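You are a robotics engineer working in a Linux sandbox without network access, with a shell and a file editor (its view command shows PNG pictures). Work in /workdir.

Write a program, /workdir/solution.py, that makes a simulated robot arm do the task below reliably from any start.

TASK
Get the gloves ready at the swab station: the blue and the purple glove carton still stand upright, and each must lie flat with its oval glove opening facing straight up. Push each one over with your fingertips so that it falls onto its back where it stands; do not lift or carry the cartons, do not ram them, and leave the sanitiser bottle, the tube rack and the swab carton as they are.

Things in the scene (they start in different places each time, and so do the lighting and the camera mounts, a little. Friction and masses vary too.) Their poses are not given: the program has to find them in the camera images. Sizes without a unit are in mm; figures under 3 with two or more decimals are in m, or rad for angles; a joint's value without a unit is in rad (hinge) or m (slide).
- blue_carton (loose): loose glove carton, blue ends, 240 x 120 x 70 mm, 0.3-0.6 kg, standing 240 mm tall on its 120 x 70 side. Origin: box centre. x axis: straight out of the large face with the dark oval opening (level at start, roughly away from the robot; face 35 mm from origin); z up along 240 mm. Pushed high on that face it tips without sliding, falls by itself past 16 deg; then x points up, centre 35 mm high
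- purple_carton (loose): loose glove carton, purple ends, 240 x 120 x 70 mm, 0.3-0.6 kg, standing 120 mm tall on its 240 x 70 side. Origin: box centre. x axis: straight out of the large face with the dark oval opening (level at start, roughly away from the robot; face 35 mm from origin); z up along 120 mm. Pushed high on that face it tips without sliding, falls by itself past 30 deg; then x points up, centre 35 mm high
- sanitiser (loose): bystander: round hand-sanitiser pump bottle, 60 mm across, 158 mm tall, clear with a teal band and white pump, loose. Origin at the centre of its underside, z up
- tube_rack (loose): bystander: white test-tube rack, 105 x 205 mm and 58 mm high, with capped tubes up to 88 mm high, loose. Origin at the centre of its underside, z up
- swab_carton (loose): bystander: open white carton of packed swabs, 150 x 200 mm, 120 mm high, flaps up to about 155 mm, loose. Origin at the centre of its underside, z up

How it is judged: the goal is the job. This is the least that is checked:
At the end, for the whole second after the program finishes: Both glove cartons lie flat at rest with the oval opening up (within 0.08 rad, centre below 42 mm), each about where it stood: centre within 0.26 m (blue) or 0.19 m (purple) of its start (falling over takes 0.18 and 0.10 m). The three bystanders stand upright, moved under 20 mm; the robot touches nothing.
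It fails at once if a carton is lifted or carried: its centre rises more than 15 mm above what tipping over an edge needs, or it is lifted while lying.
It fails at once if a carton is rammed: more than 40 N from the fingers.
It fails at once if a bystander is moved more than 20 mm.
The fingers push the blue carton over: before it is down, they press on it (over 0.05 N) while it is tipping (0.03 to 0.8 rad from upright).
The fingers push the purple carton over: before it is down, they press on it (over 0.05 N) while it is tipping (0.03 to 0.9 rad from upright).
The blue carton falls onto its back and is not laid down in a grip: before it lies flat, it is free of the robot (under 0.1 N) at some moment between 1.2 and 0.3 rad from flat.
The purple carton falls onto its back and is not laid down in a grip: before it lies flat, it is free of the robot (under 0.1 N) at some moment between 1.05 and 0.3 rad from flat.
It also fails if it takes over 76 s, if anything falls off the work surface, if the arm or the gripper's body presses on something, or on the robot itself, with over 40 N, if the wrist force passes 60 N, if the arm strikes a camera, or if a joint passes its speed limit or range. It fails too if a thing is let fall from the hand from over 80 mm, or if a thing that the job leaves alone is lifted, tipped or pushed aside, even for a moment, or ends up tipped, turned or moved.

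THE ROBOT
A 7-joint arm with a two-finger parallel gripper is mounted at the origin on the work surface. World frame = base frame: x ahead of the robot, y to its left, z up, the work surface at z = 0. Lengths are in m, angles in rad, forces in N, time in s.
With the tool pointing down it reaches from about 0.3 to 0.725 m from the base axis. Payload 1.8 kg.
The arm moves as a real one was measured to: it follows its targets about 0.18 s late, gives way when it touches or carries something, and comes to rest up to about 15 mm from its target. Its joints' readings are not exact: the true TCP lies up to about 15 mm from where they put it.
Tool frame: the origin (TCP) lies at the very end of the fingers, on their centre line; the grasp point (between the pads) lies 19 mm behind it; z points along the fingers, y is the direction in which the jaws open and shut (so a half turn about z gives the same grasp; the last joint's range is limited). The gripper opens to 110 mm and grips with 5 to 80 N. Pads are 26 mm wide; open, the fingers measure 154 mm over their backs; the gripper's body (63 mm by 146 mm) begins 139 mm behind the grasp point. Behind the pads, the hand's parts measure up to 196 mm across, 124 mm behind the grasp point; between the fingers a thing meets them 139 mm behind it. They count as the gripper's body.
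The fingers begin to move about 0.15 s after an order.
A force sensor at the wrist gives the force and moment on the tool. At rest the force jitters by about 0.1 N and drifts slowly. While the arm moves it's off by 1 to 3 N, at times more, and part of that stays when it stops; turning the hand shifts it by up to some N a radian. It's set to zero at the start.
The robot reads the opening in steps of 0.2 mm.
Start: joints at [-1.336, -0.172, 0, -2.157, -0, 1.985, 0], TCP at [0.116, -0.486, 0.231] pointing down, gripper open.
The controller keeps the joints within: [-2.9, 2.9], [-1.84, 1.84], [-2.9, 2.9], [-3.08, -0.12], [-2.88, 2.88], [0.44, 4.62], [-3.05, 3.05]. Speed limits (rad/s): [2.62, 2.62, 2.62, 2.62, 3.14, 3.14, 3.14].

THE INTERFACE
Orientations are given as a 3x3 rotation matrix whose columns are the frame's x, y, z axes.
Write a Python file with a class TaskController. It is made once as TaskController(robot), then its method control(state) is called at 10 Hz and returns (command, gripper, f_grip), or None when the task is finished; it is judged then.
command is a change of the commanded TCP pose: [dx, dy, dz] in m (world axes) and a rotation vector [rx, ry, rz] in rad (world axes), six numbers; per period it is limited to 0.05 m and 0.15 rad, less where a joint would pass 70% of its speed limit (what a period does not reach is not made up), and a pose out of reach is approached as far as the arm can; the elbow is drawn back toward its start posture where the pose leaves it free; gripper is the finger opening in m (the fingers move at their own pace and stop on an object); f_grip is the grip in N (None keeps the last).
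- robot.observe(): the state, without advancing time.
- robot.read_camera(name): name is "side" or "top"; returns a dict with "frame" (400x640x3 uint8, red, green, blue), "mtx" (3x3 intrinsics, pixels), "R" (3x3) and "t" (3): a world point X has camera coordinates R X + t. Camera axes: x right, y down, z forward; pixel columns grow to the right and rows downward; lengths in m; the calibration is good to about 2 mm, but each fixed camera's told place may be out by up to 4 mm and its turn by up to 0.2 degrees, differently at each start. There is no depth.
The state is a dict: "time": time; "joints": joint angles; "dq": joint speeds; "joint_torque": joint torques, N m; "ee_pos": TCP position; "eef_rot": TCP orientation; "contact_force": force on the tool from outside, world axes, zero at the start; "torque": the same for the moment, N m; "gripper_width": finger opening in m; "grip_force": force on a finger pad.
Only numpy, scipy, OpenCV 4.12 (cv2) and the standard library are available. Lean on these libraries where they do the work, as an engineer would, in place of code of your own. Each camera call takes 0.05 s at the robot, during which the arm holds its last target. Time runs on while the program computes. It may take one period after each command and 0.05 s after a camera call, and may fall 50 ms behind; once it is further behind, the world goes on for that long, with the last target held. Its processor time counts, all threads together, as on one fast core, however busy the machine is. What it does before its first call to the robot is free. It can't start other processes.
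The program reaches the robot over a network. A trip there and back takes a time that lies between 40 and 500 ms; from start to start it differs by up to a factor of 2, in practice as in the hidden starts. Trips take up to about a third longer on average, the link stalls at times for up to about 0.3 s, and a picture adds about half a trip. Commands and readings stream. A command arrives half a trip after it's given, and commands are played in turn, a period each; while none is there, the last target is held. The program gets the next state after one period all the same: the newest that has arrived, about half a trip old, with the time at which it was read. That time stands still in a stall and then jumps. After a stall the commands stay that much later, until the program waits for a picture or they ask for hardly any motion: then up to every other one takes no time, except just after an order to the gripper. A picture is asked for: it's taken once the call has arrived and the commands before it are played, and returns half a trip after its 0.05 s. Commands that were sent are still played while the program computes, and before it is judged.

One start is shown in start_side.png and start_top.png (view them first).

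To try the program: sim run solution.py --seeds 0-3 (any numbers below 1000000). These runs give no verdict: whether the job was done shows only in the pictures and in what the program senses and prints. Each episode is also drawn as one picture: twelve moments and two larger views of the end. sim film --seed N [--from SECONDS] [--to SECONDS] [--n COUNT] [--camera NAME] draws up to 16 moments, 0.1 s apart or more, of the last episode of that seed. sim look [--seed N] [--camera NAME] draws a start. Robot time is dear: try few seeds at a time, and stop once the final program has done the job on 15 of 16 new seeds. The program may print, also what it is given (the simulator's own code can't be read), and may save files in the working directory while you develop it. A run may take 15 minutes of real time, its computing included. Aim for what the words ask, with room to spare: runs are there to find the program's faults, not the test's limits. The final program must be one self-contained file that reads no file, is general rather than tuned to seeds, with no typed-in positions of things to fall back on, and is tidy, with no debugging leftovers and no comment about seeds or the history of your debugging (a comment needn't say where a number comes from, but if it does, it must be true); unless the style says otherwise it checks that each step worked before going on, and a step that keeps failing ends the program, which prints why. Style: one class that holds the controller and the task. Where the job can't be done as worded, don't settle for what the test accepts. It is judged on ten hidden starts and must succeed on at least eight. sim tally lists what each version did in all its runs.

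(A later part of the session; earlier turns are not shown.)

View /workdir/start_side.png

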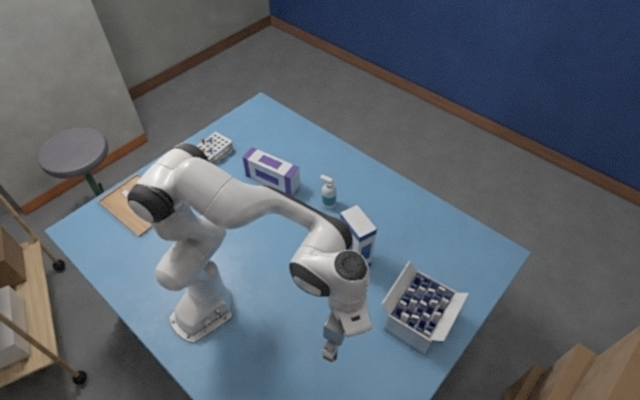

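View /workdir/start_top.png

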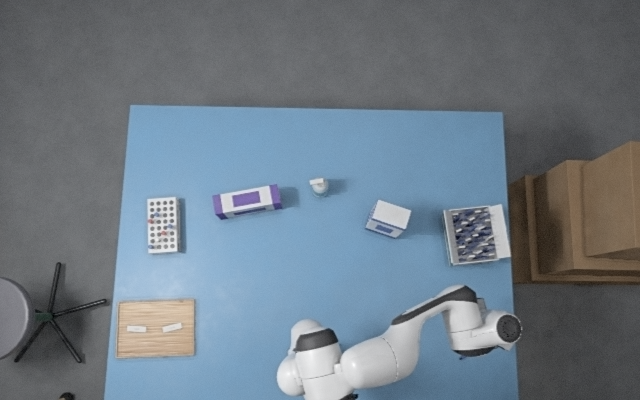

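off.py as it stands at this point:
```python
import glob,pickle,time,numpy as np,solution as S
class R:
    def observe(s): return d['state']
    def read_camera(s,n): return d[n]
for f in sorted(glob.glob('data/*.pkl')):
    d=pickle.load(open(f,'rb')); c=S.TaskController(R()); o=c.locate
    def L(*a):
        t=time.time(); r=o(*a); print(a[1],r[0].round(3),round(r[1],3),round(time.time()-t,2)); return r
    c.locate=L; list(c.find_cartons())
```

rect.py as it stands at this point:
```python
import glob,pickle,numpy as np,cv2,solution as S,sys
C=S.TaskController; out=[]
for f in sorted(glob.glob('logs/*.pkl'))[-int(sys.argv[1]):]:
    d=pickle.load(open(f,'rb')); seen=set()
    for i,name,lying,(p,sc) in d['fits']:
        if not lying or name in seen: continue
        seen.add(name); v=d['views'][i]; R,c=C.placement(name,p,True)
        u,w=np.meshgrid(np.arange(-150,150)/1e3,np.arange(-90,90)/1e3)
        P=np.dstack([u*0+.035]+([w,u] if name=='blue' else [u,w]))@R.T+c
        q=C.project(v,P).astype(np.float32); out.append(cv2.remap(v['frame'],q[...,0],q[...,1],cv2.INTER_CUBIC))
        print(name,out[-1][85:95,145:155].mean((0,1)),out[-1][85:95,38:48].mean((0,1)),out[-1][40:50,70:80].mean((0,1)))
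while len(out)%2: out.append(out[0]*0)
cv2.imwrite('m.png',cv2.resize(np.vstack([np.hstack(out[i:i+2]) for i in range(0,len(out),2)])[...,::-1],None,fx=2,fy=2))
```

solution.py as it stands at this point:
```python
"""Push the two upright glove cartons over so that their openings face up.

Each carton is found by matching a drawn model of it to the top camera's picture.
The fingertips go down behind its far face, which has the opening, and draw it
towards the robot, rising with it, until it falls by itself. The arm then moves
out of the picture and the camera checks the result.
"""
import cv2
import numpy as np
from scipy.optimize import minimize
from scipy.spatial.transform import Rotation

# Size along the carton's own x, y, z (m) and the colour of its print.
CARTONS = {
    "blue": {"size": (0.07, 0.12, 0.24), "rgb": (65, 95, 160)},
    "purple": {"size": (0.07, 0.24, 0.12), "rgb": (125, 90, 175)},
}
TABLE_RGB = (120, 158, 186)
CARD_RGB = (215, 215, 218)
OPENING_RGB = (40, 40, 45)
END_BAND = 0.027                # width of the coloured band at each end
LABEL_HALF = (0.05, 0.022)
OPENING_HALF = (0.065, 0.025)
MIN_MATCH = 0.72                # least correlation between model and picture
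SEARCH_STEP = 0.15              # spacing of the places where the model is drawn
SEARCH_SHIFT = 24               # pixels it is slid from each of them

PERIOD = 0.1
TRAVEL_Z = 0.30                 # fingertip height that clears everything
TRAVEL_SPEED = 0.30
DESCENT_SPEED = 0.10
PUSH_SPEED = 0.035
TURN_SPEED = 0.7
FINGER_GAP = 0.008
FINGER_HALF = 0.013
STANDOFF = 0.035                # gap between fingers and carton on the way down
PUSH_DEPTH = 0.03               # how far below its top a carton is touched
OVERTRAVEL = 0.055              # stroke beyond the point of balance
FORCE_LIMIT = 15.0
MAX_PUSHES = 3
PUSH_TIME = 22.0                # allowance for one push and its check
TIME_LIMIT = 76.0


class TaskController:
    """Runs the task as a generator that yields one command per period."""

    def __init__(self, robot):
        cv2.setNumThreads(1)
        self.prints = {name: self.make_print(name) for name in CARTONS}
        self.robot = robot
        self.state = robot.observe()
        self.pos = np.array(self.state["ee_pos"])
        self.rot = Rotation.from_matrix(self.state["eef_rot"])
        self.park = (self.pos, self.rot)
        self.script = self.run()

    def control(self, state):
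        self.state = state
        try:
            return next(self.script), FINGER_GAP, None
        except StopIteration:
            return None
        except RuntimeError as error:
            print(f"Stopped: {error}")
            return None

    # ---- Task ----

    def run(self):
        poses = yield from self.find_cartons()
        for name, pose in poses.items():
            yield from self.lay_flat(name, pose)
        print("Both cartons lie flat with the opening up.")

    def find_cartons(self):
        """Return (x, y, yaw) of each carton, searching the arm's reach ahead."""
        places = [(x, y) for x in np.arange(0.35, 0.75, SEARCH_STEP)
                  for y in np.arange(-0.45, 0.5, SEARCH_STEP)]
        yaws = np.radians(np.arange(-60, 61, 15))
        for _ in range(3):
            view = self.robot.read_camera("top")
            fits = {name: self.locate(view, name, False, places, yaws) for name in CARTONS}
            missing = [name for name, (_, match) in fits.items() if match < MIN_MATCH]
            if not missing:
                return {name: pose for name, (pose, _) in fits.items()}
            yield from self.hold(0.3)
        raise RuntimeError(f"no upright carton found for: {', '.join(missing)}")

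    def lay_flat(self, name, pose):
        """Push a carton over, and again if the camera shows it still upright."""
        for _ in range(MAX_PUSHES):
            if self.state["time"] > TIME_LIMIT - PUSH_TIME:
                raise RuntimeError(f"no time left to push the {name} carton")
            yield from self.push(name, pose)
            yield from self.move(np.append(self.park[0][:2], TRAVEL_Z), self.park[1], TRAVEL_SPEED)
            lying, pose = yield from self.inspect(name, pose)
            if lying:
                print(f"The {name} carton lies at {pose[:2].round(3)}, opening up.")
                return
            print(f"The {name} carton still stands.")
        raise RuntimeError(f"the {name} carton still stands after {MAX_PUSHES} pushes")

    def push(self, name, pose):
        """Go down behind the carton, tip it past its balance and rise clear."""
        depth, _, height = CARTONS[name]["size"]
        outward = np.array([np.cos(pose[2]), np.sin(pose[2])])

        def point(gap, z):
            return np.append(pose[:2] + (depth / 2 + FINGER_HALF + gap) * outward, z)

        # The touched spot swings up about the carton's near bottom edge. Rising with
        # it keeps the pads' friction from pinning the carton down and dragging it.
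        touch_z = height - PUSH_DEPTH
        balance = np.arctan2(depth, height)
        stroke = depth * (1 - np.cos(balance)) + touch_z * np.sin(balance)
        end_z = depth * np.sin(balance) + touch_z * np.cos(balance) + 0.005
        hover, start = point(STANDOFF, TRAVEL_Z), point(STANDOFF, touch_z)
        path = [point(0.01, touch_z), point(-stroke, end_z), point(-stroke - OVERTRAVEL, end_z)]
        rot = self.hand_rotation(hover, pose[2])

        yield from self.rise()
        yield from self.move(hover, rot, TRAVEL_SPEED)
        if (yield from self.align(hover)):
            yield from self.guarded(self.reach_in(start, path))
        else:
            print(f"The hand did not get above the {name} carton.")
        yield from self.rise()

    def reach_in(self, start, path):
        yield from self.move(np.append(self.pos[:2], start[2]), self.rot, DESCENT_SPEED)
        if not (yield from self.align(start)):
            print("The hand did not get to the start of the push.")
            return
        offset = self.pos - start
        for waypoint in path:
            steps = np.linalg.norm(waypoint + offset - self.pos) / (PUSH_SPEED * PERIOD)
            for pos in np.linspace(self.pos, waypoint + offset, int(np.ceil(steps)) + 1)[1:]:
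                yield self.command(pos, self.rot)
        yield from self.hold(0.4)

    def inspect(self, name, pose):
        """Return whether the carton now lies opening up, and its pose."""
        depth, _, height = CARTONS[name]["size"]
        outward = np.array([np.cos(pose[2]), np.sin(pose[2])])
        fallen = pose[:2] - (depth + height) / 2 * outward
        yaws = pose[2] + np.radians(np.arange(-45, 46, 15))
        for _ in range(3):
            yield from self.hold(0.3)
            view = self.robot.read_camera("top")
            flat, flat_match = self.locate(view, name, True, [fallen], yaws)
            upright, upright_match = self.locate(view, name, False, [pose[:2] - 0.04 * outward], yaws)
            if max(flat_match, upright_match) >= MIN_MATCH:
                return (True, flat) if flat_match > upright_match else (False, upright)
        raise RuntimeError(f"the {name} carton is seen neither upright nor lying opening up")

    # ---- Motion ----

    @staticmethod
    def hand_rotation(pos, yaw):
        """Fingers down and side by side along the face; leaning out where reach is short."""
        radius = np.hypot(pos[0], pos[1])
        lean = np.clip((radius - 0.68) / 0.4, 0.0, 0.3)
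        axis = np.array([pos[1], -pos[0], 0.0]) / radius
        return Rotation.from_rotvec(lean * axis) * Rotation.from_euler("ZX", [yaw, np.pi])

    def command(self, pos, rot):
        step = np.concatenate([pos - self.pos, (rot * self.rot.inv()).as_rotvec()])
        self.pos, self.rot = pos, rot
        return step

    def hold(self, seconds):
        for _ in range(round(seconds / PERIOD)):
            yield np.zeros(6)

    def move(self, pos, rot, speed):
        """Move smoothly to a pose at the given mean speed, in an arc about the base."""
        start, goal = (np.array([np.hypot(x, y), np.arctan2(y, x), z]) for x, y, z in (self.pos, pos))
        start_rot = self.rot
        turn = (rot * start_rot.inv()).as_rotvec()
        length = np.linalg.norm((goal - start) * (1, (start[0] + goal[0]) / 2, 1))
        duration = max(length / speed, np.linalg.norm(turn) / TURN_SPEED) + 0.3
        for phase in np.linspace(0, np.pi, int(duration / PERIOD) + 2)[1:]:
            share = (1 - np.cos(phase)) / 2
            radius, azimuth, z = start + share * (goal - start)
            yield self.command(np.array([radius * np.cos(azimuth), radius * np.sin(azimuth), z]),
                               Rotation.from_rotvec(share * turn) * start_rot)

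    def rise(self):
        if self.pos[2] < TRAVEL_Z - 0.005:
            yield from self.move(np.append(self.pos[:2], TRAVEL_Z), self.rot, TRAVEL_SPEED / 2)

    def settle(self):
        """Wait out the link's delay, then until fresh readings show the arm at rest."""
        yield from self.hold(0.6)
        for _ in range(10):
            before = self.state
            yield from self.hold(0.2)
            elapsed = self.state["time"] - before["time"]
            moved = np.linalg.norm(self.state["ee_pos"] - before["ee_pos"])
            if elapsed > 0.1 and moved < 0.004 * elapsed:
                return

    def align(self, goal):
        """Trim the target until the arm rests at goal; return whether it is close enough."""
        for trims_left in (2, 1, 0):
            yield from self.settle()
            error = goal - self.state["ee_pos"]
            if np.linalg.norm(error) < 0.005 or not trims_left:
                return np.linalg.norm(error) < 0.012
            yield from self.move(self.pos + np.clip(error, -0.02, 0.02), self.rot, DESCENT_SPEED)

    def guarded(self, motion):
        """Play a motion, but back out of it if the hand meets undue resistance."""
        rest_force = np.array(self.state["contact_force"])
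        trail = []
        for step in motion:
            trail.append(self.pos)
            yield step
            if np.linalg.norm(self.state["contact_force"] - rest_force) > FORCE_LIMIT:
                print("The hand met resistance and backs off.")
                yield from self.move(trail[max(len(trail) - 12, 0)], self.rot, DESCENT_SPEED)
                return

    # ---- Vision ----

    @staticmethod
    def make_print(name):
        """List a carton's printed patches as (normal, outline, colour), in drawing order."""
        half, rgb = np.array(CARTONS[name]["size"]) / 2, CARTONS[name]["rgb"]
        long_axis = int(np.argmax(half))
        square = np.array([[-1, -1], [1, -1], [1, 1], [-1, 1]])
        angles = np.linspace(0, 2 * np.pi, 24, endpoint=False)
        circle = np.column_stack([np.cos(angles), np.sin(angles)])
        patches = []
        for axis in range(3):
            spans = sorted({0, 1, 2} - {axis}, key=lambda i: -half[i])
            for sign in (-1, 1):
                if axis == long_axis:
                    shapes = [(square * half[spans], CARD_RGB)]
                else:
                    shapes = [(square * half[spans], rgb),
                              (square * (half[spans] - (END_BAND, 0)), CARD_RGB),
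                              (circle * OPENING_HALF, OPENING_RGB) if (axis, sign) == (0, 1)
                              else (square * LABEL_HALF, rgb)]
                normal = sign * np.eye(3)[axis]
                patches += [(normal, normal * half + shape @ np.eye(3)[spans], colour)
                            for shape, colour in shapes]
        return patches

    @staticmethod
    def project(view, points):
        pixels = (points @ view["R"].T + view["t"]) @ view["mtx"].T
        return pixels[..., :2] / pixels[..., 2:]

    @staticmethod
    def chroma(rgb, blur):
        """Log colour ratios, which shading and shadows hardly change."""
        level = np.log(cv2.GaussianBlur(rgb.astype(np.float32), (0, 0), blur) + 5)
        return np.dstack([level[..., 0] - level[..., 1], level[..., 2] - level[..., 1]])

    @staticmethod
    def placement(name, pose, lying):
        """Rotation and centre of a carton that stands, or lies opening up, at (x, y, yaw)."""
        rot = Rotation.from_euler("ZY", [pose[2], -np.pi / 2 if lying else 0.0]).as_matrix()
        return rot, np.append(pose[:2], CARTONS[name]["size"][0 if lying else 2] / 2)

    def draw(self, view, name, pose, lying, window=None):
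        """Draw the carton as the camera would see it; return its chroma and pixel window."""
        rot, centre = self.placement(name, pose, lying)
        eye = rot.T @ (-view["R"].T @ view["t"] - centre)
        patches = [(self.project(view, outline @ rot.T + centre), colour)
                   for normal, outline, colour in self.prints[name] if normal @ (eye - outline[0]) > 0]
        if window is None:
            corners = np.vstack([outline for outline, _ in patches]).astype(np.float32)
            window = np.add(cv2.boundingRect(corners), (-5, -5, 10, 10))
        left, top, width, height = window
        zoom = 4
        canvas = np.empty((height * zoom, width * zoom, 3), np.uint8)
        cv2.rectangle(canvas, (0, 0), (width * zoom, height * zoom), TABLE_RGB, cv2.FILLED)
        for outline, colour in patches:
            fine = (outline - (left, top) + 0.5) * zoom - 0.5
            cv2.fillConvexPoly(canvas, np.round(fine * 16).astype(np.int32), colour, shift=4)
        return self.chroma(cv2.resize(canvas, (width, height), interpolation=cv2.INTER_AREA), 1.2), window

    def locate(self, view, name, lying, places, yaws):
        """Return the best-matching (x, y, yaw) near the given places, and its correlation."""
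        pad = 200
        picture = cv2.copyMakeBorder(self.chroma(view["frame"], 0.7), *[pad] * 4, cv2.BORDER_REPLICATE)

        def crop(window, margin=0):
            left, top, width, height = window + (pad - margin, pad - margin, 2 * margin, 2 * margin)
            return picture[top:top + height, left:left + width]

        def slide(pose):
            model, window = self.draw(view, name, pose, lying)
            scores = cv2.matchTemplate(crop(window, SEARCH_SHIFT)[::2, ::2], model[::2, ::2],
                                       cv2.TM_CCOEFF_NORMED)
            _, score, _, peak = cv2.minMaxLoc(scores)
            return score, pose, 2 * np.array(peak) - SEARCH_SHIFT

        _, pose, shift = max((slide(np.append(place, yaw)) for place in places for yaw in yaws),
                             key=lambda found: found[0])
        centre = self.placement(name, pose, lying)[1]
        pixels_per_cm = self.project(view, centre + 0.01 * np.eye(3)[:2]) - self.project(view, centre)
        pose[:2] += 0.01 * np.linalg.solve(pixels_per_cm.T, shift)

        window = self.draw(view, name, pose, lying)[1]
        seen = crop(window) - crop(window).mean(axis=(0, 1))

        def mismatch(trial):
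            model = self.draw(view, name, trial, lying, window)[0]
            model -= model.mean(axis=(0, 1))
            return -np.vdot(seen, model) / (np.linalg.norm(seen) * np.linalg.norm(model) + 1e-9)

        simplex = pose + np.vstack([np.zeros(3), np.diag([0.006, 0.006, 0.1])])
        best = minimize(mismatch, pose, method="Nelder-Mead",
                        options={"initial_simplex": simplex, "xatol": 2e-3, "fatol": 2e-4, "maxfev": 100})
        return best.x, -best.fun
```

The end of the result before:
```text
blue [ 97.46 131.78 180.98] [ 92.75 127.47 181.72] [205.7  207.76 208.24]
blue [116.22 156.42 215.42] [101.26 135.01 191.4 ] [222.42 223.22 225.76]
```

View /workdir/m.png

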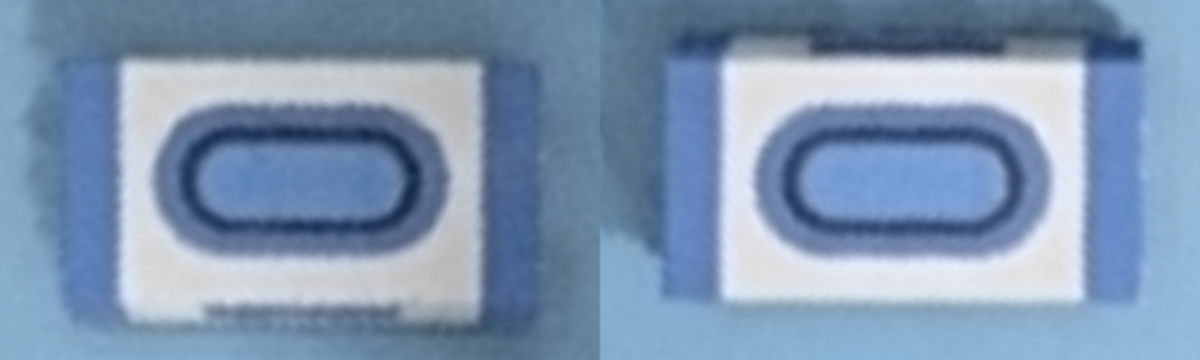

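```bash
cd /workdir; python3 - <<'E'
s=open('solution.py').read()
def rep(a,b):
    global s
    assert s.count(a)==1,a
    s=s.replace(a,b)
rep('"rgb": (65, 95, 160)','"rgb": (85, 117, 175)')
rep('OPENING_RGB = (40, 40, 45)\n','')
rep('END_BAND = 0.027 ','END_BAND = 0.029 ')
rep('OPENING_HALF = (0.065, 0.025)\n','''OVAL_STRAIGHT = 0.035           # half length of the opening's straight sides
OVAL_RADIUS = 0.038             # of the coloured oval around the opening
RIM_RADIUS = 0.023              # of the opening's dark rim
MAX_RIM_BRIGHTNESS = 0.85       # relative to the inside of the opening
''')
rep('''        angles = np.linspace(0, 2 * np.pi, 24, endpoint=False)
        circle = np.column_stack([np.cos(angles), np.sin(angles)])
''','')
rep('''(circle * OPENING_HALF, OPENING_RGB) if (axis, sign) == (0, 1)
                              else (square * LABEL_HALF, rgb)]''','''(self.oval(OVAL_RADIUS) if (axis, sign) == (0, 1) else square * LABEL_HALF, rgb)]''')
rep('''    @staticmethod
    def make_print(name):''','''    @staticmethod
    def oval(radius):
        """Outline of the opening's shape, as (along, across) the face."""
        angles = (np.arange(24) + 0.5) * np.pi / 12
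        return np.column_stack([radius * np.cos(angles) + OVAL_STRAIGHT * np.sign(np.cos(angles)),
                                radius * np.sin(angles)])

    def make_print(self, name):''')
rep('''            if max(flat_match, upright_match) >= MIN_MATCH:
                return (True, flat) if flat_match > upright_match else (False, upright)
''','''            if upright_match >= max(flat_match, MIN_MATCH):
                return False, upright
            if flat_match >= MIN_MATCH and self.rim_brightness(view, name, flat) < MAX_RIM_BRIGHTNESS:
                return True, flat
''')
s+='''
    def rim_brightness(self, view, name, pose):
        """Brightness of a lying carton where the opening's rim should be, relative to inside it."""
        size = CARTONS[name]["size"]
        rot, centre = self.placement(name, pose, True)
        spans = rot.T[[1, 2] if size[1] > size[2] else [2, 1]]
        grey = cv2.cvtColor(view["frame"], cv2.COLOR_RGB2GRAY)

        def brightness(radius):
            pixels = self.project(view, centre + (0, 0, size[0] / 2) + self.oval(radius) @ spans)
            return np.median(cv2.remap(grey, pixels[None].astype(np.float32), None, cv2.INTER_LINEAR))

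        return brightness(RIM_RADIUS) / brightness(RIM_RADIUS / 3)
'''
open('solution.py','w').write(s)
t=open('tail.txt').read()
t=t.replace("round(r[1],3))","round(r[1],3), round(s.rim_brightness(view,name,r[0]),2) if lying else '')")
open('tail.txt','w').write(t)
E
cat solution.py tail.txt > dev.py; python3 off.py
cat > tr.py <<'E'
import glob,pickle,numpy as np,sys
d=pickle.load(open(sorted(glob.glob('logs/*.pkl'))[int(sys.argv[1])],'rb'))
np.set_printoptions(suppress=True,linewidth=200)
for st,p in d['log'][::2]:
    if p[2]<.305 and p[0]>.4: print(f"{st['time']:.2f}",(p*1e3).round(),(st['ee_pos']*1e3).round(),st['contact_force'].round(2),st['joints'][3].round(2),st['eef_rot'][:,2].round(3),round(st['gripper_width'],3))
E
python3 tr.py 1; sim run dev.py --seeds 4-5
```

```text
blue [ 0.565  0.22  -0.508] 0.975 1.72
purple [ 0.589 -0.204  0.33 ] 0.953 1.9
blue [ 0.513 -0.227  0.455] 0.982 1.79
purple [ 0.541  0.271 -0.124] 0.953 1.95
blue [ 0.49  -0.24   0.077] 0.945 1.76
purple [ 0.489  0.211 -0.484] 0.952 1.9
blue [ 0.519  0.22  -0.414] 0.955 1.26
purple [ 0.564 -0.218 -0.618] 0.959 1.63
blue [ 0.599  0.231 -0.423] 0.982 1.19
purple [ 0.553 -0.242 -0.453] 0.958 1.3
blue [ 0.481 -0.239 -0.214] 0.979 1.34
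purple [ 0.584  0.252 -0.633] 0.956 1.5
3.22 [ 427. -367.  300.] [ 268. -454.  298.] [-1.18 -1.27  0.5 ] -1.95 [-0.007 -0.025 -1.   ] 0.008
3.42 [ 487. -311.  300.] [ 332. -426.  298.] [-1.29 -0.68  0.52] -1.9 [-0.003 -0.026 -1.   ] 0.008
3.62 [ 540. -243.  300.] [ 397. -386.  297.] [-1.23 -0.91 -1.08] -1.85 [ 0.004 -0.022 -1.   ] 0.008
3.83 [ 582. -169.  300.] [ 461. -331.  297.] [ 0.14 -0.88  0.21] -1.8 [ 0.014 -0.011 -1.   ] 0.008
4.02 [613. -93. 300.] [ 516. -268.  297.] [-1.11  0.27  0.49] -1.75 [ 0.02   0.002 -1.   ] 0.008
4.22 [632. -19. 300.] [ 564. -192.  297.] [-0.49 -1.48  0.38] -1.69 [ 0.019  0.007 -1.   ] 0.008
4.42 [641.  48. 300.] [ 598. -117.  297.] [-1.52 -0.4  -0.19] -1.63 [ 0.017  0.01  -1.   ] 0.008
4.61 [643. 103. 300.] [619. -48. 297.] [-0.6   0.08  0.11] -1.57 [ 0.014  0.011 -1.   ] 0.008
4.83 [641. 145. 300.] [632.  27. 298.] [-0.95 -0.   -0.62] -1.51 [ 0.012  0.013 -1.   ] 0.008
5.03 [639. 170. 300.] [636.  87. 298.] [-1.    0.08 -0.19] -1.46 [ 0.009  0.014 -1.   ] 0.008
5.22 [638. 179. 300.] [636. 135. 298.] [-0.81 -0.34 -0.  ] -1.42 [ 0.006  0.017 -1.   ] 0.008
5.42 [638. 179. 300.] [634. 167. 298.] [-1.89  0.4  -0.17] -1.39 [ 0.004  0.018 -1.   ] 0.008
5.60 [638. 179. 300.] [633. 180. 298.] [-1.97  0.11  0.12] -1.37 [ 0.005  0.014 -1.   ] 0.008
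5.83 [638. 179. 300.] [635. 180. 298.] [-1.66 -0.44  0.09] -1.36 [ 0.007  0.004 -1.   ] 0.008
6.03 [638. 179. 300.] [637. 176. 298.] [-1.56 -0.18  0.32] -1.36 [ 0.011 -0.005 -1.   ] 0.008
6.22 [638. 179. 300.] [638. 174. 297.] [-1.76 -0.47  0.09] -1.35 [ 0.013 -0.013 -1.   ] 0.008
6.42 [638. 179. 300.] [639. 174. 297.] [-1.7  -0.1  -0.13] -1.35 [ 0.013 -0.015 -1.   ] 0.008
6.62 [637. 181. 302.] [639. 175. 296.] [-1.92 -0.24  0.18] -1.35 [ 0.012 -0.015 -1.   ] 0.008
6.79 [637. 183. 303.] [639. 175. 296.] [-1.64 -0.2   0.1 ] -1.35 [ 0.012 -0.014 -1.   ] 0.008
7.02 [637. 183. 303.] [639. 176. 297.] [-1.76 -0.39 -0.06] -1.35 [ 0.012 -0.014 -1.   ] 0.008
7.22 [637. 183. 303.] [639. 179. 299.] [-1.65 -0.11  0.18] -1.34 [ 0.012 -0.014 -1.   ] 0.008
7.42 [637. 183. 303.] [639. 180. 300.] [-1.7  -0.27 -0.13] -1.33 [ 0.012 -0.014 -1.   ] 0.008
7.60 [637. 183. 303.] [639. 180. 299.] [-1.57 -0.4   0.06] -1.33 [ 0.012 -0.014 -1.   ] 0.008
7.83 [637. 183. 298.] [639. 180. 299.] [-1.49 -0.27 -0.05] -1.33 [ 0.012 -0.014 -1.   ] 0.008
8.02 [637. 183. 283.] [639. 180. 299.] [-1.46 -0.45  0.19] -1.33 [ 0.012 -0.014 -1.   ] 0.008
8.20 [637. 183. 262.] [639. 180. 299.] [-1.43 -0.32 -0.01] -1.33 [ 0.011 -0.015 -1.   ] 0.008
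8.43 [637. 183. 240.] [638. 180. 294.] [-1.75 -0.5   1.06] -1.34 [ 0.005 -0.016 -1.   ] 0.008
8.62 [637. 183. 222.] [640. 181. 278.] [-1.63 -1.08  0.27] -1.37 [ 0.002 -0.016 -1.   ] 0.008
8.82 [637. 183. 211.] [641. 181. 254.] [-1.68 -0.03 -0.53] -1.42 [-0.001 -0.017 -1.   ] 0.008
9.02 [637. 183. 210.] [641. 181. 232.] [-1.64 -0.33  0.18] -1.47 [-0.003 -0.017 -1.   ] 0.008
9.22 [637. 183. 210.] [640. 181. 217.] [-1.76 -0.76 -0.36] -1.51 [-0.003 -0.018 -1.   ] 0.008
9.40 [637. 183. 210.] [640. 180. 212.] [-1.54 -0.36 -0.1 ] -1.52 [-0.003 -0.018 -1.   ] 0.008
9.62 [637. 183. 210.] [640. 180. 211.] [-1.52 -0.37  0.21] -1.52 [-0.002 -0.018 -1.   ] 0.008
9.82 [634. 185. 210.] [640. 181. 211.] [-1.52 -0.28  0.04] -1.52 [-0.002 -0.018 -1.   ] 0.008
10.02 [629. 188. 210.] [640. 180. 211.] [-1.83 -0.4   0.28] -1.52 [-0.002 -0.018 -1.   ] 0.008
10.22 [623. 191. 210.] [640. 181. 211.] [-1.72 -0.6   0.25] -1.52 [-0.003 -0.018 -1.   ] 0.008
10.39 [618. 194. 210.] [638. 184. 210.] [-1.4  -0.26 -0.28] -1.53 [-0.003 -0.017 -1.   ] 0.008
10.62 [612. 197. 211.] [634. 189. 208.] [-1.35 -0.49  0.17] -1.54 [-0.005 -0.017 -1.   ] 0.008
10.81 [606. 200. 212.] [629. 192. 209.] [-1.71 -0.67  0.31] -1.56 [-0.005 -0.017 -1.   ] 0.008
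11.03 [600. 203. 214.] [623. 195. 210.] [-1.51 -0.54  0.24] -1.58 [-0.005 -0.017 -1.   ] 0.008
11.21 [594. 207. 215.] [618. 197. 211.] [-1.51 -0.25 -0.31] -1.6 [-0.005 -0.017 -1.   ] 0.008
11.43 [588. 210. 217.] [612. 200. 213.] [-0.94 -0.92 -0.31] -1.62 [-0.003 -0.016 -1.   ] 0.008
11.62 [582. 213. 218.] [607. 204. 214.] [-1.36 -0.67  0.52] -1.64 [-0.003 -0.016 -1.   ] 0.008
11.82 [576. 217. 220.] [600. 207. 216.] [-1.34 -0.61  0.46] -1.66 [-0.003 -0.016 -1.   ] 0.008
12.03 [570. 220. 222.] [594. 210. 218.] [-1.35 -0.79 -0.11] -1.67 [-0.003 -0.016 -1.   ] 0.008
12.22 [564. 223. 223.] [588. 214. 219.] [-1.45 -0.38  0.14] -1.69 [-0.004 -0.017 -1.   ] 0.008
12.43 [558. 227. 225.] [582. 217. 220.] [-1.51 -0.06 -0.25] -1.71 [-0.005 -0.017 -1.   ] 0.008
12.62 [553. 230. 226.] [576. 220. 222.] [-1.47 -0.37  0.09] -1.72 [-0.005 -0.017 -1.   ] 0.008
12.82 [546. 233. 226.] [570. 224. 223.] [-1.45 -0.32  0.04] -1.74 [-0.005 -0.018 -1.   ] 0.008
13.01 [540. 237. 226.] [564. 227. 225.] [-1.3  -0.78  0.21] -1.75 [-0.006 -0.018 -1.   ] 0.008
13.22 [534. 240. 226.] [558. 230. 226.] [-1.67 -0.48  0.34] -1.77 [-0.006 -0.018 -1.   ] 0.008
13.42 [528. 243. 226.] [552. 233. 226.] [-1.59 -0.13  0.2 ] -1.79 [-0.006 -0.018 -1.   ] 0.008
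13.60 [522. 247. 226.] [546. 236. 226.] [-1.68 -0.4  -0.1 ] -1.8 [-0.006 -0.019 -1.   ] 0.008
13.82 [516. 250. 226.] [540. 240. 226.] [-1.82 -0.44  0.16] -1.82 [-0.006 -0.019 -1.   ] 0.008
14.01 [510. 253. 226.] [534. 243. 226.] [-1.8  -0.31  0.37] -1.84 [-0.006 -0.019 -1.   ] 0.008
14.22 [504. 257. 226.] [528. 246. 226.] [-1.51 -0.48  0.12] -1.85 [-0.006 -0.019 -1.   ] 0.008
14.43 [504. 257. 226.] [522. 250. 226.] [-1.64 -0.45 -0.1 ] -1.87 [-0.006 -0.02  -1.   ] 0.008
14.62 [504. 257. 226.] [516. 253. 226.] [-1.72 -0.59 -0.07] -1.88 [-0.006 -0.02  -1.   ] 0.008
14.82 [504. 257. 237.] [512. 255. 226.] [-1.79 -0.16  0.21] -1.89 [-0.005 -0.02  -1.   ] 0.008
15.02 [504. 257. 263.] [512. 255. 226.] [-1.83 -0.46 -0.04] -1.9 [-0.005 -0.02  -1.   ] 0.008
15.21 [504. 257. 289.] [512. 254. 227.] [-1.6  -0.41 -0.44] -1.9 [-0.002 -0.019 -1.   ] 0.008
15.41 [504. 257. 300.] [512. 254. 240.] [-1.57 -0.75 -0.3 ] -1.89 [ 0.008 -0.015 -1.   ] 0.008
15.62 [507. 249. 300.] [510. 253. 271.] [-0.8  -0.12  0.37] -1.84 [ 0.014 -0.013 -1.   ] 0.008
15.81 [516. 228. 300.] [509. 252. 292.] [-1.86 -0.53  1.17] -1.8 [ 0.018 -0.012 -1.   ] 0.008
16.02 [528. 192. 300.] [510. 250. 297.] [-1.93  0.23 -0.13] -1.79 [ 0.017 -0.012 -1.   ] 0.008
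16.23 [540. 143. 300.] [516. 237. 297.] [-1.69  0.36 -0.03] -1.79 [ 0.016 -0.013 -1.   ] 0.008
16.40 [548.  82. 300.] [525. 214. 297.] [-2.63  0.09  0.39] -1.79 [ 0.014 -0.014 -1.   ] 0.008
16.61 [549.  10. 300.] [541. 170. 297.] [-1.25  0.03 -0.14] -1.79 [ 0.012 -0.016 -1.   ] 0.008
16.82 [540. -67. 300.] [554. 117. 297.] [-0.89  1.51  0.74] -1.79 [ 0.009 -0.018 -1.   ] 0.008
17.02 [ 519. -147.  300.] [562.  53. 298.] [-1.11  0.85  1.08] -1.79 [ 0.007 -0.018 -1.   ] 0.008
17.19 [ 484. -224.  300.] [562. -11. 299.] [-0.3  -0.15  0.22] -1.8 [ 0.005 -0.017 -1.   ] 0.008
17.41 [ 438. -293.  300.] [548. -98. 300.] [-0.51  0.29 -0.68] -1.82 [ 0.001 -0.012 -1.   ] 0.008
seed 4: ran (40.81 s, 1.3 s of it while the program computed)
  peaks (forces smoothed over 0.04 s; joint_speed as a share of its limit): {'wrist_N': 3.3, 'joint_speed': 0.23}
  printed:
    t=0.0 blue upright [ 0.599  0.231 -0.423] 0.982 
    t=0.0 purple upright [ 0.553 -0.242 -0.453] 0.958 
    t=20.1 blue lying [ 0.458  0.294 -0.427] 0.969 0.46
    t=20.1 blue upright [0.663 0.321 0.182] 0.38 
    The blue carton lies at [0.458 0.294], opening up.
    t=38.8 purple lying [ 0.466 -0.2   -0.45 ] 0.828 0.47
    t=38.8 purple upright [ 0.471 -0.202 -0.449] 0.628 
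    The purple carton lies at [ 0.466 -0.2  ], opening up.
    Both cartons lie flat with the opening up.
seed 5: ran (38.06 s, 1.15 s of it while the program computed)
  peaks (forces smoothed over 0.04 s; joint_speed as a share of its limit): {'wrist_N': 1.78, 'joint_speed': 0.21}
  printed:
    t=0.0 blue upright [ 0.481 -0.239 -0.214] 0.979 
    t=0.0 purple upright [ 0.584  0.252 -0.633] 0.956 
    t=15.6 blue lying [ 0.329 -0.206 -0.213] 0.962 0.45
    t=15.6 blue upright [ 0.362 -0.2   -0.198] 0.463 
    The blue carton lies at [ 0.329 -0.206], opening up.
    t=36.1 purple lying [ 0.505  0.31  -0.634] 0.828 0.47
    t=36.1 purple upright [ 0.509  0.294 -0.574] 0.557 
    The purple carton lies at [0.505 0.31 ], opening up.
    Both cartons lie flat with the opening up.
seed 4 drawn, picture: /workdir/pics/film_10_4.png
seed 5 drawn, picture: /workdir/pics/film_10_5.png
2 run
```

View /workdir/pics/film_10_5.png

```bash
cd /workdir; python3 rect.py 2; python3 tr.py -1 | awk '$1>21 && $1<33'; python3 tr.py -2 | awk '$1>26 && $1<36'; sim film --seed 5 --from 27 --to 31 --n 16
```

View /workdir/m.png

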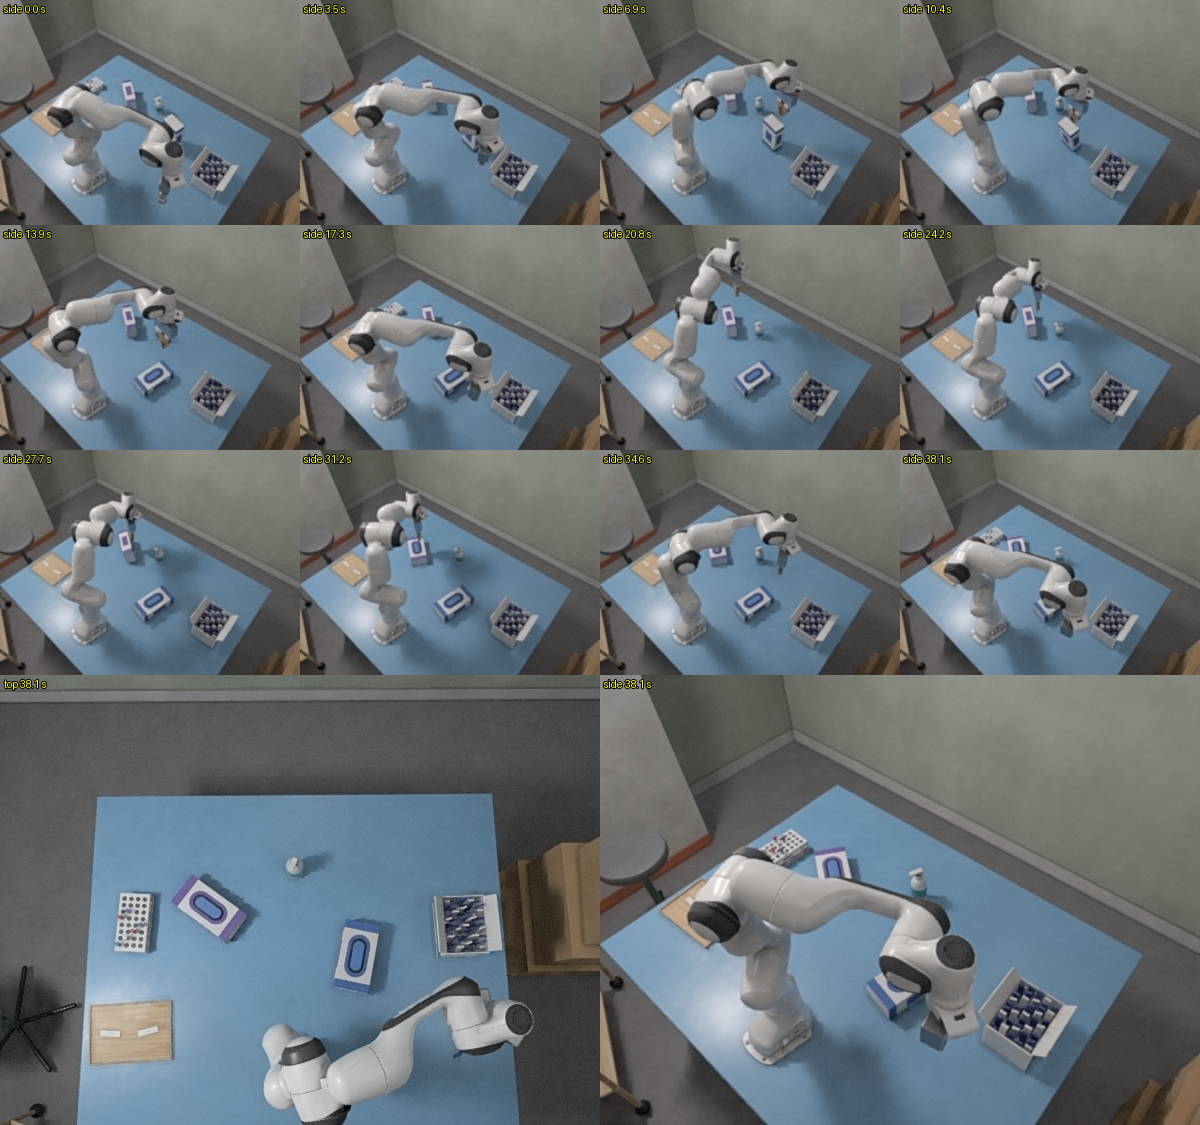

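```text
blue [ 83.21 119.53 170.34] [ 74.82 103.3  151.06] [180.53 182.54 183.78]
purple [ 99.29 134.93 186.64] [117.15 104.19 155.32] [197.12 198.44 200.28]
blue [106.08 144.79 199.96] [ 89.2  118.46 167.56] [196.65 197.16 198.16]
purple [113.39 152.37 208.76] [139.65 124.78 184.45] [222.67 222.67 224.37]
21.98 [ 434. -432.  300.] [ 229. -480.  300.] [-1.12 -0.89  1.34] -1.91 [-0.007 -0.013 -1.   ] 0.008
22.20 [ 500. -393.  300.] [ 303. -470.  299.] [ 0.52 -0.58 -0.44] -1.83 [-0.003 -0.021 -1.   ] 0.008
22.39 [ 555. -351.  300.] [ 374. -451.  298.] [ 1.83 -0.75  0.45] -1.74 [ 0.005 -0.029 -1.   ] 0.008
22.59 [ 595. -314.  300.] [ 446. -418.  297.] [ 0.93 -0.74 -1.29] -1.64 [ 0.011 -0.029 -1.   ] 0.008
22.80 [ 620. -288.  300.] [ 514. -374.  297.] [-0.3  -0.55  1.07] -1.53 [ 0.02 -0.02 -1.  ] 0.008
22.99 [ 627. -279.  300.] [ 564. -332.  297.] [ 0.83 -0.28  0.29] -1.44 [ 0.027 -0.007 -1.   ] 0.008
23.20 [ 627. -279.  300.] [ 601. -294.  297.] [ 1.21  0.84 -0.17] -1.35 [ 0.03   0.004 -1.   ] 0.008
23.37 [ 627. -279.  300.] [ 619. -276.  297.] [ 1.22  0.2  -0.2 ] -1.3 [ 0.029  0.006 -1.   ] 0.008
23.56 [ 627. -279.  300.] [ 627. -270.  297.] [ 1.1   0.16 -0.11] -1.26 [ 0.029  0.006 -1.   ] 0.008
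23.80 [ 627. -279.  300.] [ 628. -272.  298.] [ 0.51 -0.57  0.53] -1.25 [ 0.029  0.006 -1.   ] 0.008
23.99 [ 627. -279.  300.] [ 627. -273.  299.] [ 0.63 -0.47 -0.13] -1.25 [ 0.028  0.005 -1.   ] 0.008
24.18 [ 627. -279.  300.] [ 627. -274.  299.] [ 0.49 -0.45  0.2 ] -1.25 [ 0.028  0.003 -1.   ] 0.008
24.40 [ 628. -281.  301.] [ 627. -274.  299.] [ 0.69 -0.36  0.15] -1.25 [ 0.027  0.001 -1.   ] 0.008
24.58 [ 628. -284.  301.] [ 627. -274.  299.] [ 0.34 -0.28  0.15] -1.25 [ 0.026 -0.001 -1.   ] 0.008
24.78 [ 628. -284.  301.] [ 626. -275.  299.] [ 0.65 -0.42  0.05] -1.25 [ 0.025 -0.003 -1.   ] 0.008
25.00 [ 628. -284.  301.] [ 626. -278.  300.] [ 0.37 -0.37  0.39] -1.24 [ 0.024 -0.005 -1.   ] 0.008
25.20 [ 628. -284.  301.] [ 626. -281.  300.] [ 0.76 -0.47 -0.01] -1.23 [ 0.024 -0.006 -1.   ] 0.008
25.38 [ 628. -284.  301.] [ 627. -281.  300.] [ 0.67 -0.46  0.17] -1.23 [ 0.023 -0.007 -1.   ] 0.008
25.59 [ 628. -284.  298.] [ 627. -281.  300.] [ 0.66 -0.2   0.07] -1.23 [ 0.022 -0.009 -1.   ] 0.008
25.80 [ 628. -284.  288.] [ 627. -281.  300.] [ 0.66 -0.29  0.09] -1.23 [ 0.022 -0.01  -1.   ] 0.008
25.98 [ 628. -284.  273.] [ 626. -282.  300.] [ 0.55 -0.32  0.45] -1.23 [ 0.021 -0.011 -1.   ] 0.008
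26.19 [ 628. -284.  252.] [ 626. -282.  297.] [ 0.76 -0.41  0.25] -1.23 [ 0.017 -0.01  -1.   ] 0.008
26.40 [ 628. -284.  228.] [ 627. -282.  289.] [ 0.12 -0.8   0.58] -1.23 [ 0.011 -0.008 -1.   ] 0.008
26.57 [ 628. -284.  202.] [ 629. -283.  277.] [ 0.49 -0.59  0.63] -1.26 [ 0.011 -0.008 -1.   ] 0.008
26.74 [ 628. -284.  176.] [ 631. -284.  258.] [ 1.15 -0.4   0.12] -1.3 [ 0.01  -0.008 -1.   ] 0.008
27.00 [ 628. -284.  151.] [ 631. -284.  227.] [ 0.97 -0.01  0.58] -1.38 [ 0.008 -0.009 -1.   ] 0.008
27.19 [ 628. -284.  128.] [ 631. -284.  202.] [0.46 0.47 0.24] -1.43 [ 0.008 -0.008 -1.   ] 0.008
27.38 [ 628. -284.  110.] [ 631. -284.  177.] [ 0.87 -0.18 -0.19] -1.48 [ 0.007 -0.008 -1.   ] 0.008
27.60 [ 628. -284.   97.] [ 630. -284.  149.] [ 0.17 -0.52  0.55] -1.53 [ 0.006 -0.008 -1.   ] 0.008
27.80 [ 628. -284.   91.] [ 630. -283.  127.] [ 0.43 -0.14  0.31] -1.56 [ 0.006 -0.007 -1.   ] 0.008
27.99 [ 628. -284.   90.] [ 629. -283.  110.] [ 0.08 -0.68 -0.1 ] -1.58 [ 0.006 -0.007 -1.   ] 0.008
28.18 [ 628. -284.   90.] [ 629. -283.   99.] [ 0.23 -0.3   0.04] -1.59 [ 0.006 -0.007 -1.   ] 0.008
28.32 [ 628. -284.   90.] [ 629. -283.   95.] [ 0.75 -1.   -0.13] -1.6 [ 0.006 -0.007 -1.   ] 0.008
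28.59 [ 628. -284.   90.] [ 629. -283.   93.] [ 0.78 -0.53  0.26] -1.6 [ 0.007 -0.008 -1.   ] 0.008
28.79 [ 628. -283.   90.] [ 629. -283.   93.] [ 0.93 -0.61  0.26] -1.6 [ 0.007 -0.009 -1.   ] 0.008
28.97 [ 627. -280.   88.] [ 629. -283.   93.] [ 0.71 -0.68  0.38] -1.6 [ 0.006 -0.009 -1.   ] 0.008
29.20 [ 626. -279.   87.] [ 629. -284.   93.] [ 0.69 -0.59  0.23] -1.6 [ 0.006 -0.009 -1.   ] 0.008
29.40 [ 626. -279.   87.] [ 629. -283.   92.] [ 0.67 -0.75  0.29] -1.6 [ 0.007 -0.009 -1.   ] 0.008
29.60 [ 626. -279.   87.] [ 629. -280.   90.] [ 0.58 -0.45 -0.16] -1.61 [ 0.006 -0.009 -1.   ] 0.008
29.76 [ 626. -279.   87.] [ 629. -279.   89.] [ 0.41 -0.74  0.07] -1.61 [ 0.006 -0.009 -1.   ] 0.008
29.98 [ 624. -277.   87.] [ 629. -280.   89.] [ 0.47 -0.7   0.05] -1.61 [ 0.006 -0.009 -1.   ] 0.008
30.17 [ 618. -275.   87.] [ 629. -280.   88.] [ 0.6  -0.6  -0.02] -1.61 [ 0.006 -0.01  -1.   ] 0.008
30.40 [ 612. -272.   87.] [ 629. -280.   88.] [ 0.6  -0.64  0.15] -1.61 [ 0.006 -0.01  -1.   ] 0.008
30.58 [ 607. -269.   87.] [ 628. -279.   87.] [ 0.82 -0.43  0.04] -1.62 [ 0.006 -0.01  -1.   ] 0.008
30.80 [ 601. -267.   89.] [ 624. -277.   84.] [ 0.94 -0.59  0.46] -1.64 [ 0.004 -0.009 -1.   ] 0.008
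30.98 [ 596. -264.   91.] [ 619. -275.   85.] [ 0.63 -0.5  -0.21] -1.66 [ 0.004 -0.01  -1.   ] 0.008
31.18 [ 590. -261.   94.] [ 614. -272.   85.] [ 0.75 -0.65  0.26] -1.69 [ 0.004 -0.01  -1.   ] 0.008
31.38 [ 585. -258.   97.] [ 608. -270.   86.] [ 0.37 -0.5  -0.11] -1.72 [ 0.003 -0.01  -1.   ] 0.008
31.60 [ 579. -256.   99.] [ 604. -268.   90.] [ 2.11 -0.85 -0.69] -1.75 [ 0.008 -0.012 -1.   ] 0.008
31.80 [ 573. -253.  102.] [ 600. -266.   93.] [ 2.14 -1.02 -0.78] -1.77 [ 0.011 -0.014 -1.   ] 0.008
32.00 [ 568. -250.  105.] [ 595. -263.   96.] [ 2.33 -1.2   0.4 ] -1.8 [ 0.012 -0.015 -1.   ] 0.008
32.15 [ 562. -248.  107.] [ 591. -261.   99.] [ 2.12 -0.69 -0.15] -1.82 [ 0.012 -0.015 -1.   ] 0.008
32.40 [ 557. -245.  110.] [ 584. -258.  103.] [ 2.27 -0.49  0.5 ] -1.85 [ 0.011 -0.016 -1.   ] 0.008
32.58 [ 551. -242.  113.] [ 578. -255.  105.] [ 1.69 -0.62  0.79] -1.87 [ 0.01  -0.015 -1.   ] 0.008
32.80 [ 546. -239.  115.] [ 571. -252.  108.] [ 1.54 -0.16  0.84] -1.89 [ 0.007 -0.015 -1.   ] 0.008
26.04 [633. 220.  90.] [652. 207.  92.] [-0.3  -0.61  0.59] -1.61 [ 0.001 -0.014 -1.   ] 0.008
26.26 [628. 224.  91.] [649. 212.  89.] [-0.31 -0.39  0.25] -1.61 [ 0.    -0.013 -1.   ] 0.008
26.45 [623. 228.  94.] [645. 217.  87.] [ 0.07 -0.56 -0.61] -1.63 [-0.001 -0.013 -1.   ] 0.008
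26.65 [618. 231.  97.] [641. 220.  87.] [-0.09 -0.48  0.04] -1.64 [-0.001 -0.012 -1.   ] 0.008
26.86 [613. 235.  99.] [636. 223.  89.] [ 1.07 -1.3  -1.14] -1.66 [ 0.001 -0.012 -1.   ] 0.008
27.05 [608. 239. 102.] [634. 225.  91.] [ 1.64 -1.61 -0.77] -1.67 [ 0.005 -0.011 -1.   ] 0.008
27.25 [603. 242. 105.] [630. 228.  95.] [ 0.65 -1.6  -0.04] -1.68 [ 0.006 -0.011 -1.   ] 0.008
27.46 [598. 246. 107.] [625. 232.  98.] [ 1.28 -1.47  0.21] -1.7 [ 0.008 -0.011 -1.   ] 0.008
27.66 [593. 250. 110.] [620. 236. 102.] [ 0.67 -1.47  0.93] -1.71 [ 0.008 -0.012 -1.   ] 0.008
27.85 [588. 253. 113.] [616. 240. 104.] [ 0.55 -1.4   0.45] -1.72 [ 0.009 -0.012 -1.   ] 0.008
28.04 [583. 257. 115.] [611. 244. 107.] [ 0.04 -0.99  1.07] -1.73 [ 0.009 -0.012 -1.   ] 0.008
28.27 [578. 260. 118.] [604. 248. 109.] [ 0.21 -0.4   0.34] -1.75 [ 0.008 -0.011 -1.   ] 0.008
28.43 [573. 265. 118.] [600. 252. 111.] [ 0.28 -0.83  0.  ] -1.76 [ 0.007 -0.011 -1.   ] 0.008
28.64 [567. 269. 118.] [594. 256. 113.] [-0.69 -0.26 -0.04] -1.77 [ 0.006 -0.01  -1.   ] 0.008
28.83 [562. 273. 118.] [589. 260. 115.] [-0.49 -0.52 -0.15] -1.78 [ 0.007 -0.01  -1.   ] 0.008
29.05 [556. 277. 118.] [582. 264. 116.] [-0.39 -0.47 -0.14] -1.8 [ 0.004 -0.012 -1.   ] 0.008
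29.27 [551. 281. 118.] [575. 268. 116.] [-0.14 -0.39 -0.02] -1.81 [ 0.001 -0.014 -1.   ] 0.008
29.45 [545. 285. 118.] [570. 271. 116.] [-0.36 -0.69  0.08] -1.82 [-0.001 -0.015 -1.   ] 0.008
29.66 [539. 289. 118.] [564. 275. 116.] [-0.48 -0.42 -0.22] -1.84 [-0.    -0.015 -1.   ] 0.008
29.84 [534. 293. 118.] [559. 279. 116.] [-0.4  -0.71  0.29] -1.85 [-0.    -0.015 -1.   ] 0.008
30.07 [534. 293. 118.] [553. 283. 116.] [-0.25 -0.62  0.13] -1.87 [-0.    -0.016 -1.   ] 0.008
30.25 [534. 293. 118.] [548. 287. 116.] [-0.04 -0.48  0.09] -1.88 [-0.    -0.016 -1.   ] 0.008
30.45 [534. 293. 125.] [543. 290. 116.] [-0.51 -0.05  0.31] -1.89 [-0.    -0.016 -1.   ] 0.008
30.61 [534. 293. 145.] [542. 291. 116.] [-0.19 -0.4   0.14] -1.89 [ 0.    -0.016 -1.   ] 0.008
30.86 [534. 293. 174.] [542. 291. 116.] [-0.32 -0.52  0.02] -1.89 [ 0.    -0.015 -1.   ] 0.008
31.05 [534. 293. 209.] [543. 292. 121.] [-0.17 -0.38 -0.63] -1.89 [ 0.007 -0.011 -1.   ] 0.008
31.24 [534. 293. 244.] [542. 291. 137.] [-0.45 -1.25 -0.69] -1.89 [ 0.014 -0.008 -1.   ] 0.008
31.46 [534. 293. 273.] [540. 290. 169.] [-0.23 -0.76 -0.49] -1.87 [ 0.016 -0.008 -1.   ] 0.008
31.64 [534. 293. 293.] [539. 289. 203.] [-0.32 -1.17 -0.26] -1.82 [ 0.019 -0.008 -1.   ] 0.008
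31.86 [534. 293. 300.] [538. 289. 241.] [-0.13 -0.62  0.67] -1.75 [ 0.02  -0.008 -1.   ] 0.008
32.03 [537. 286. 300.] [538. 289. 267.] [-0.62 -0.68  0.63] -1.7 [ 0.021 -0.009 -1.   ] 0.008
32.25 [545. 265. 300.] [538. 289. 289.] [ 0.14 -0.26  0.46] -1.64 [ 0.021 -0.009 -1.   ] 0.008
32.39 [557. 230. 300.] [538. 288. 295.] [-0.29 -0.54  0.21] -1.63 [ 0.021 -0.009 -1.   ] 0.008
32.66 [569. 181. 300.] [541. 281. 297.] [-1.    0.04  0.19] -1.62 [ 0.02  -0.012 -1.   ] 0.008
32.85 [579. 121. 300.] [550. 263. 297.] [-0.62  0.81 -0.85] -1.62 [ 0.02  -0.016 -1.   ] 0.008
33.07 [582.  50. 300.] [566. 224. 297.] [-0.68  0.26 -0.46] -1.62 [ 0.02  -0.021 -1.   ] 0.008
33.23 [576. -28. 300.] [580. 182. 297.] [-0.4   1.22  0.23] -1.62 [ 0.018 -0.025 -1.   ] 0.008
33.39 [ 558. -108.  300.] [591. 134. 299.] [-0.8  -0.45  0.47] -1.63 [ 0.016 -0.028 -0.999] 0.008
33.66 [ 527. -187.  300.] [596.  37. 300.] [ 0.62 -0.6  -0.17] -1.66 [ 0.008 -0.033 -0.999] 0.008
33.86 [ 485. -260.  300.] [587. -43. 300.] [-0.6  -0.26  0.21] -1.69 [-0.001 -0.034 -0.999] 0.008
33.94 [ 433. -324.  300.] [579. -77. 300.] [ 0.29 -0.76  0.49] -1.7 [-0.005 -0.033 -0.999] 0.008
picture: /workdir/pics/part_0_5.png
```

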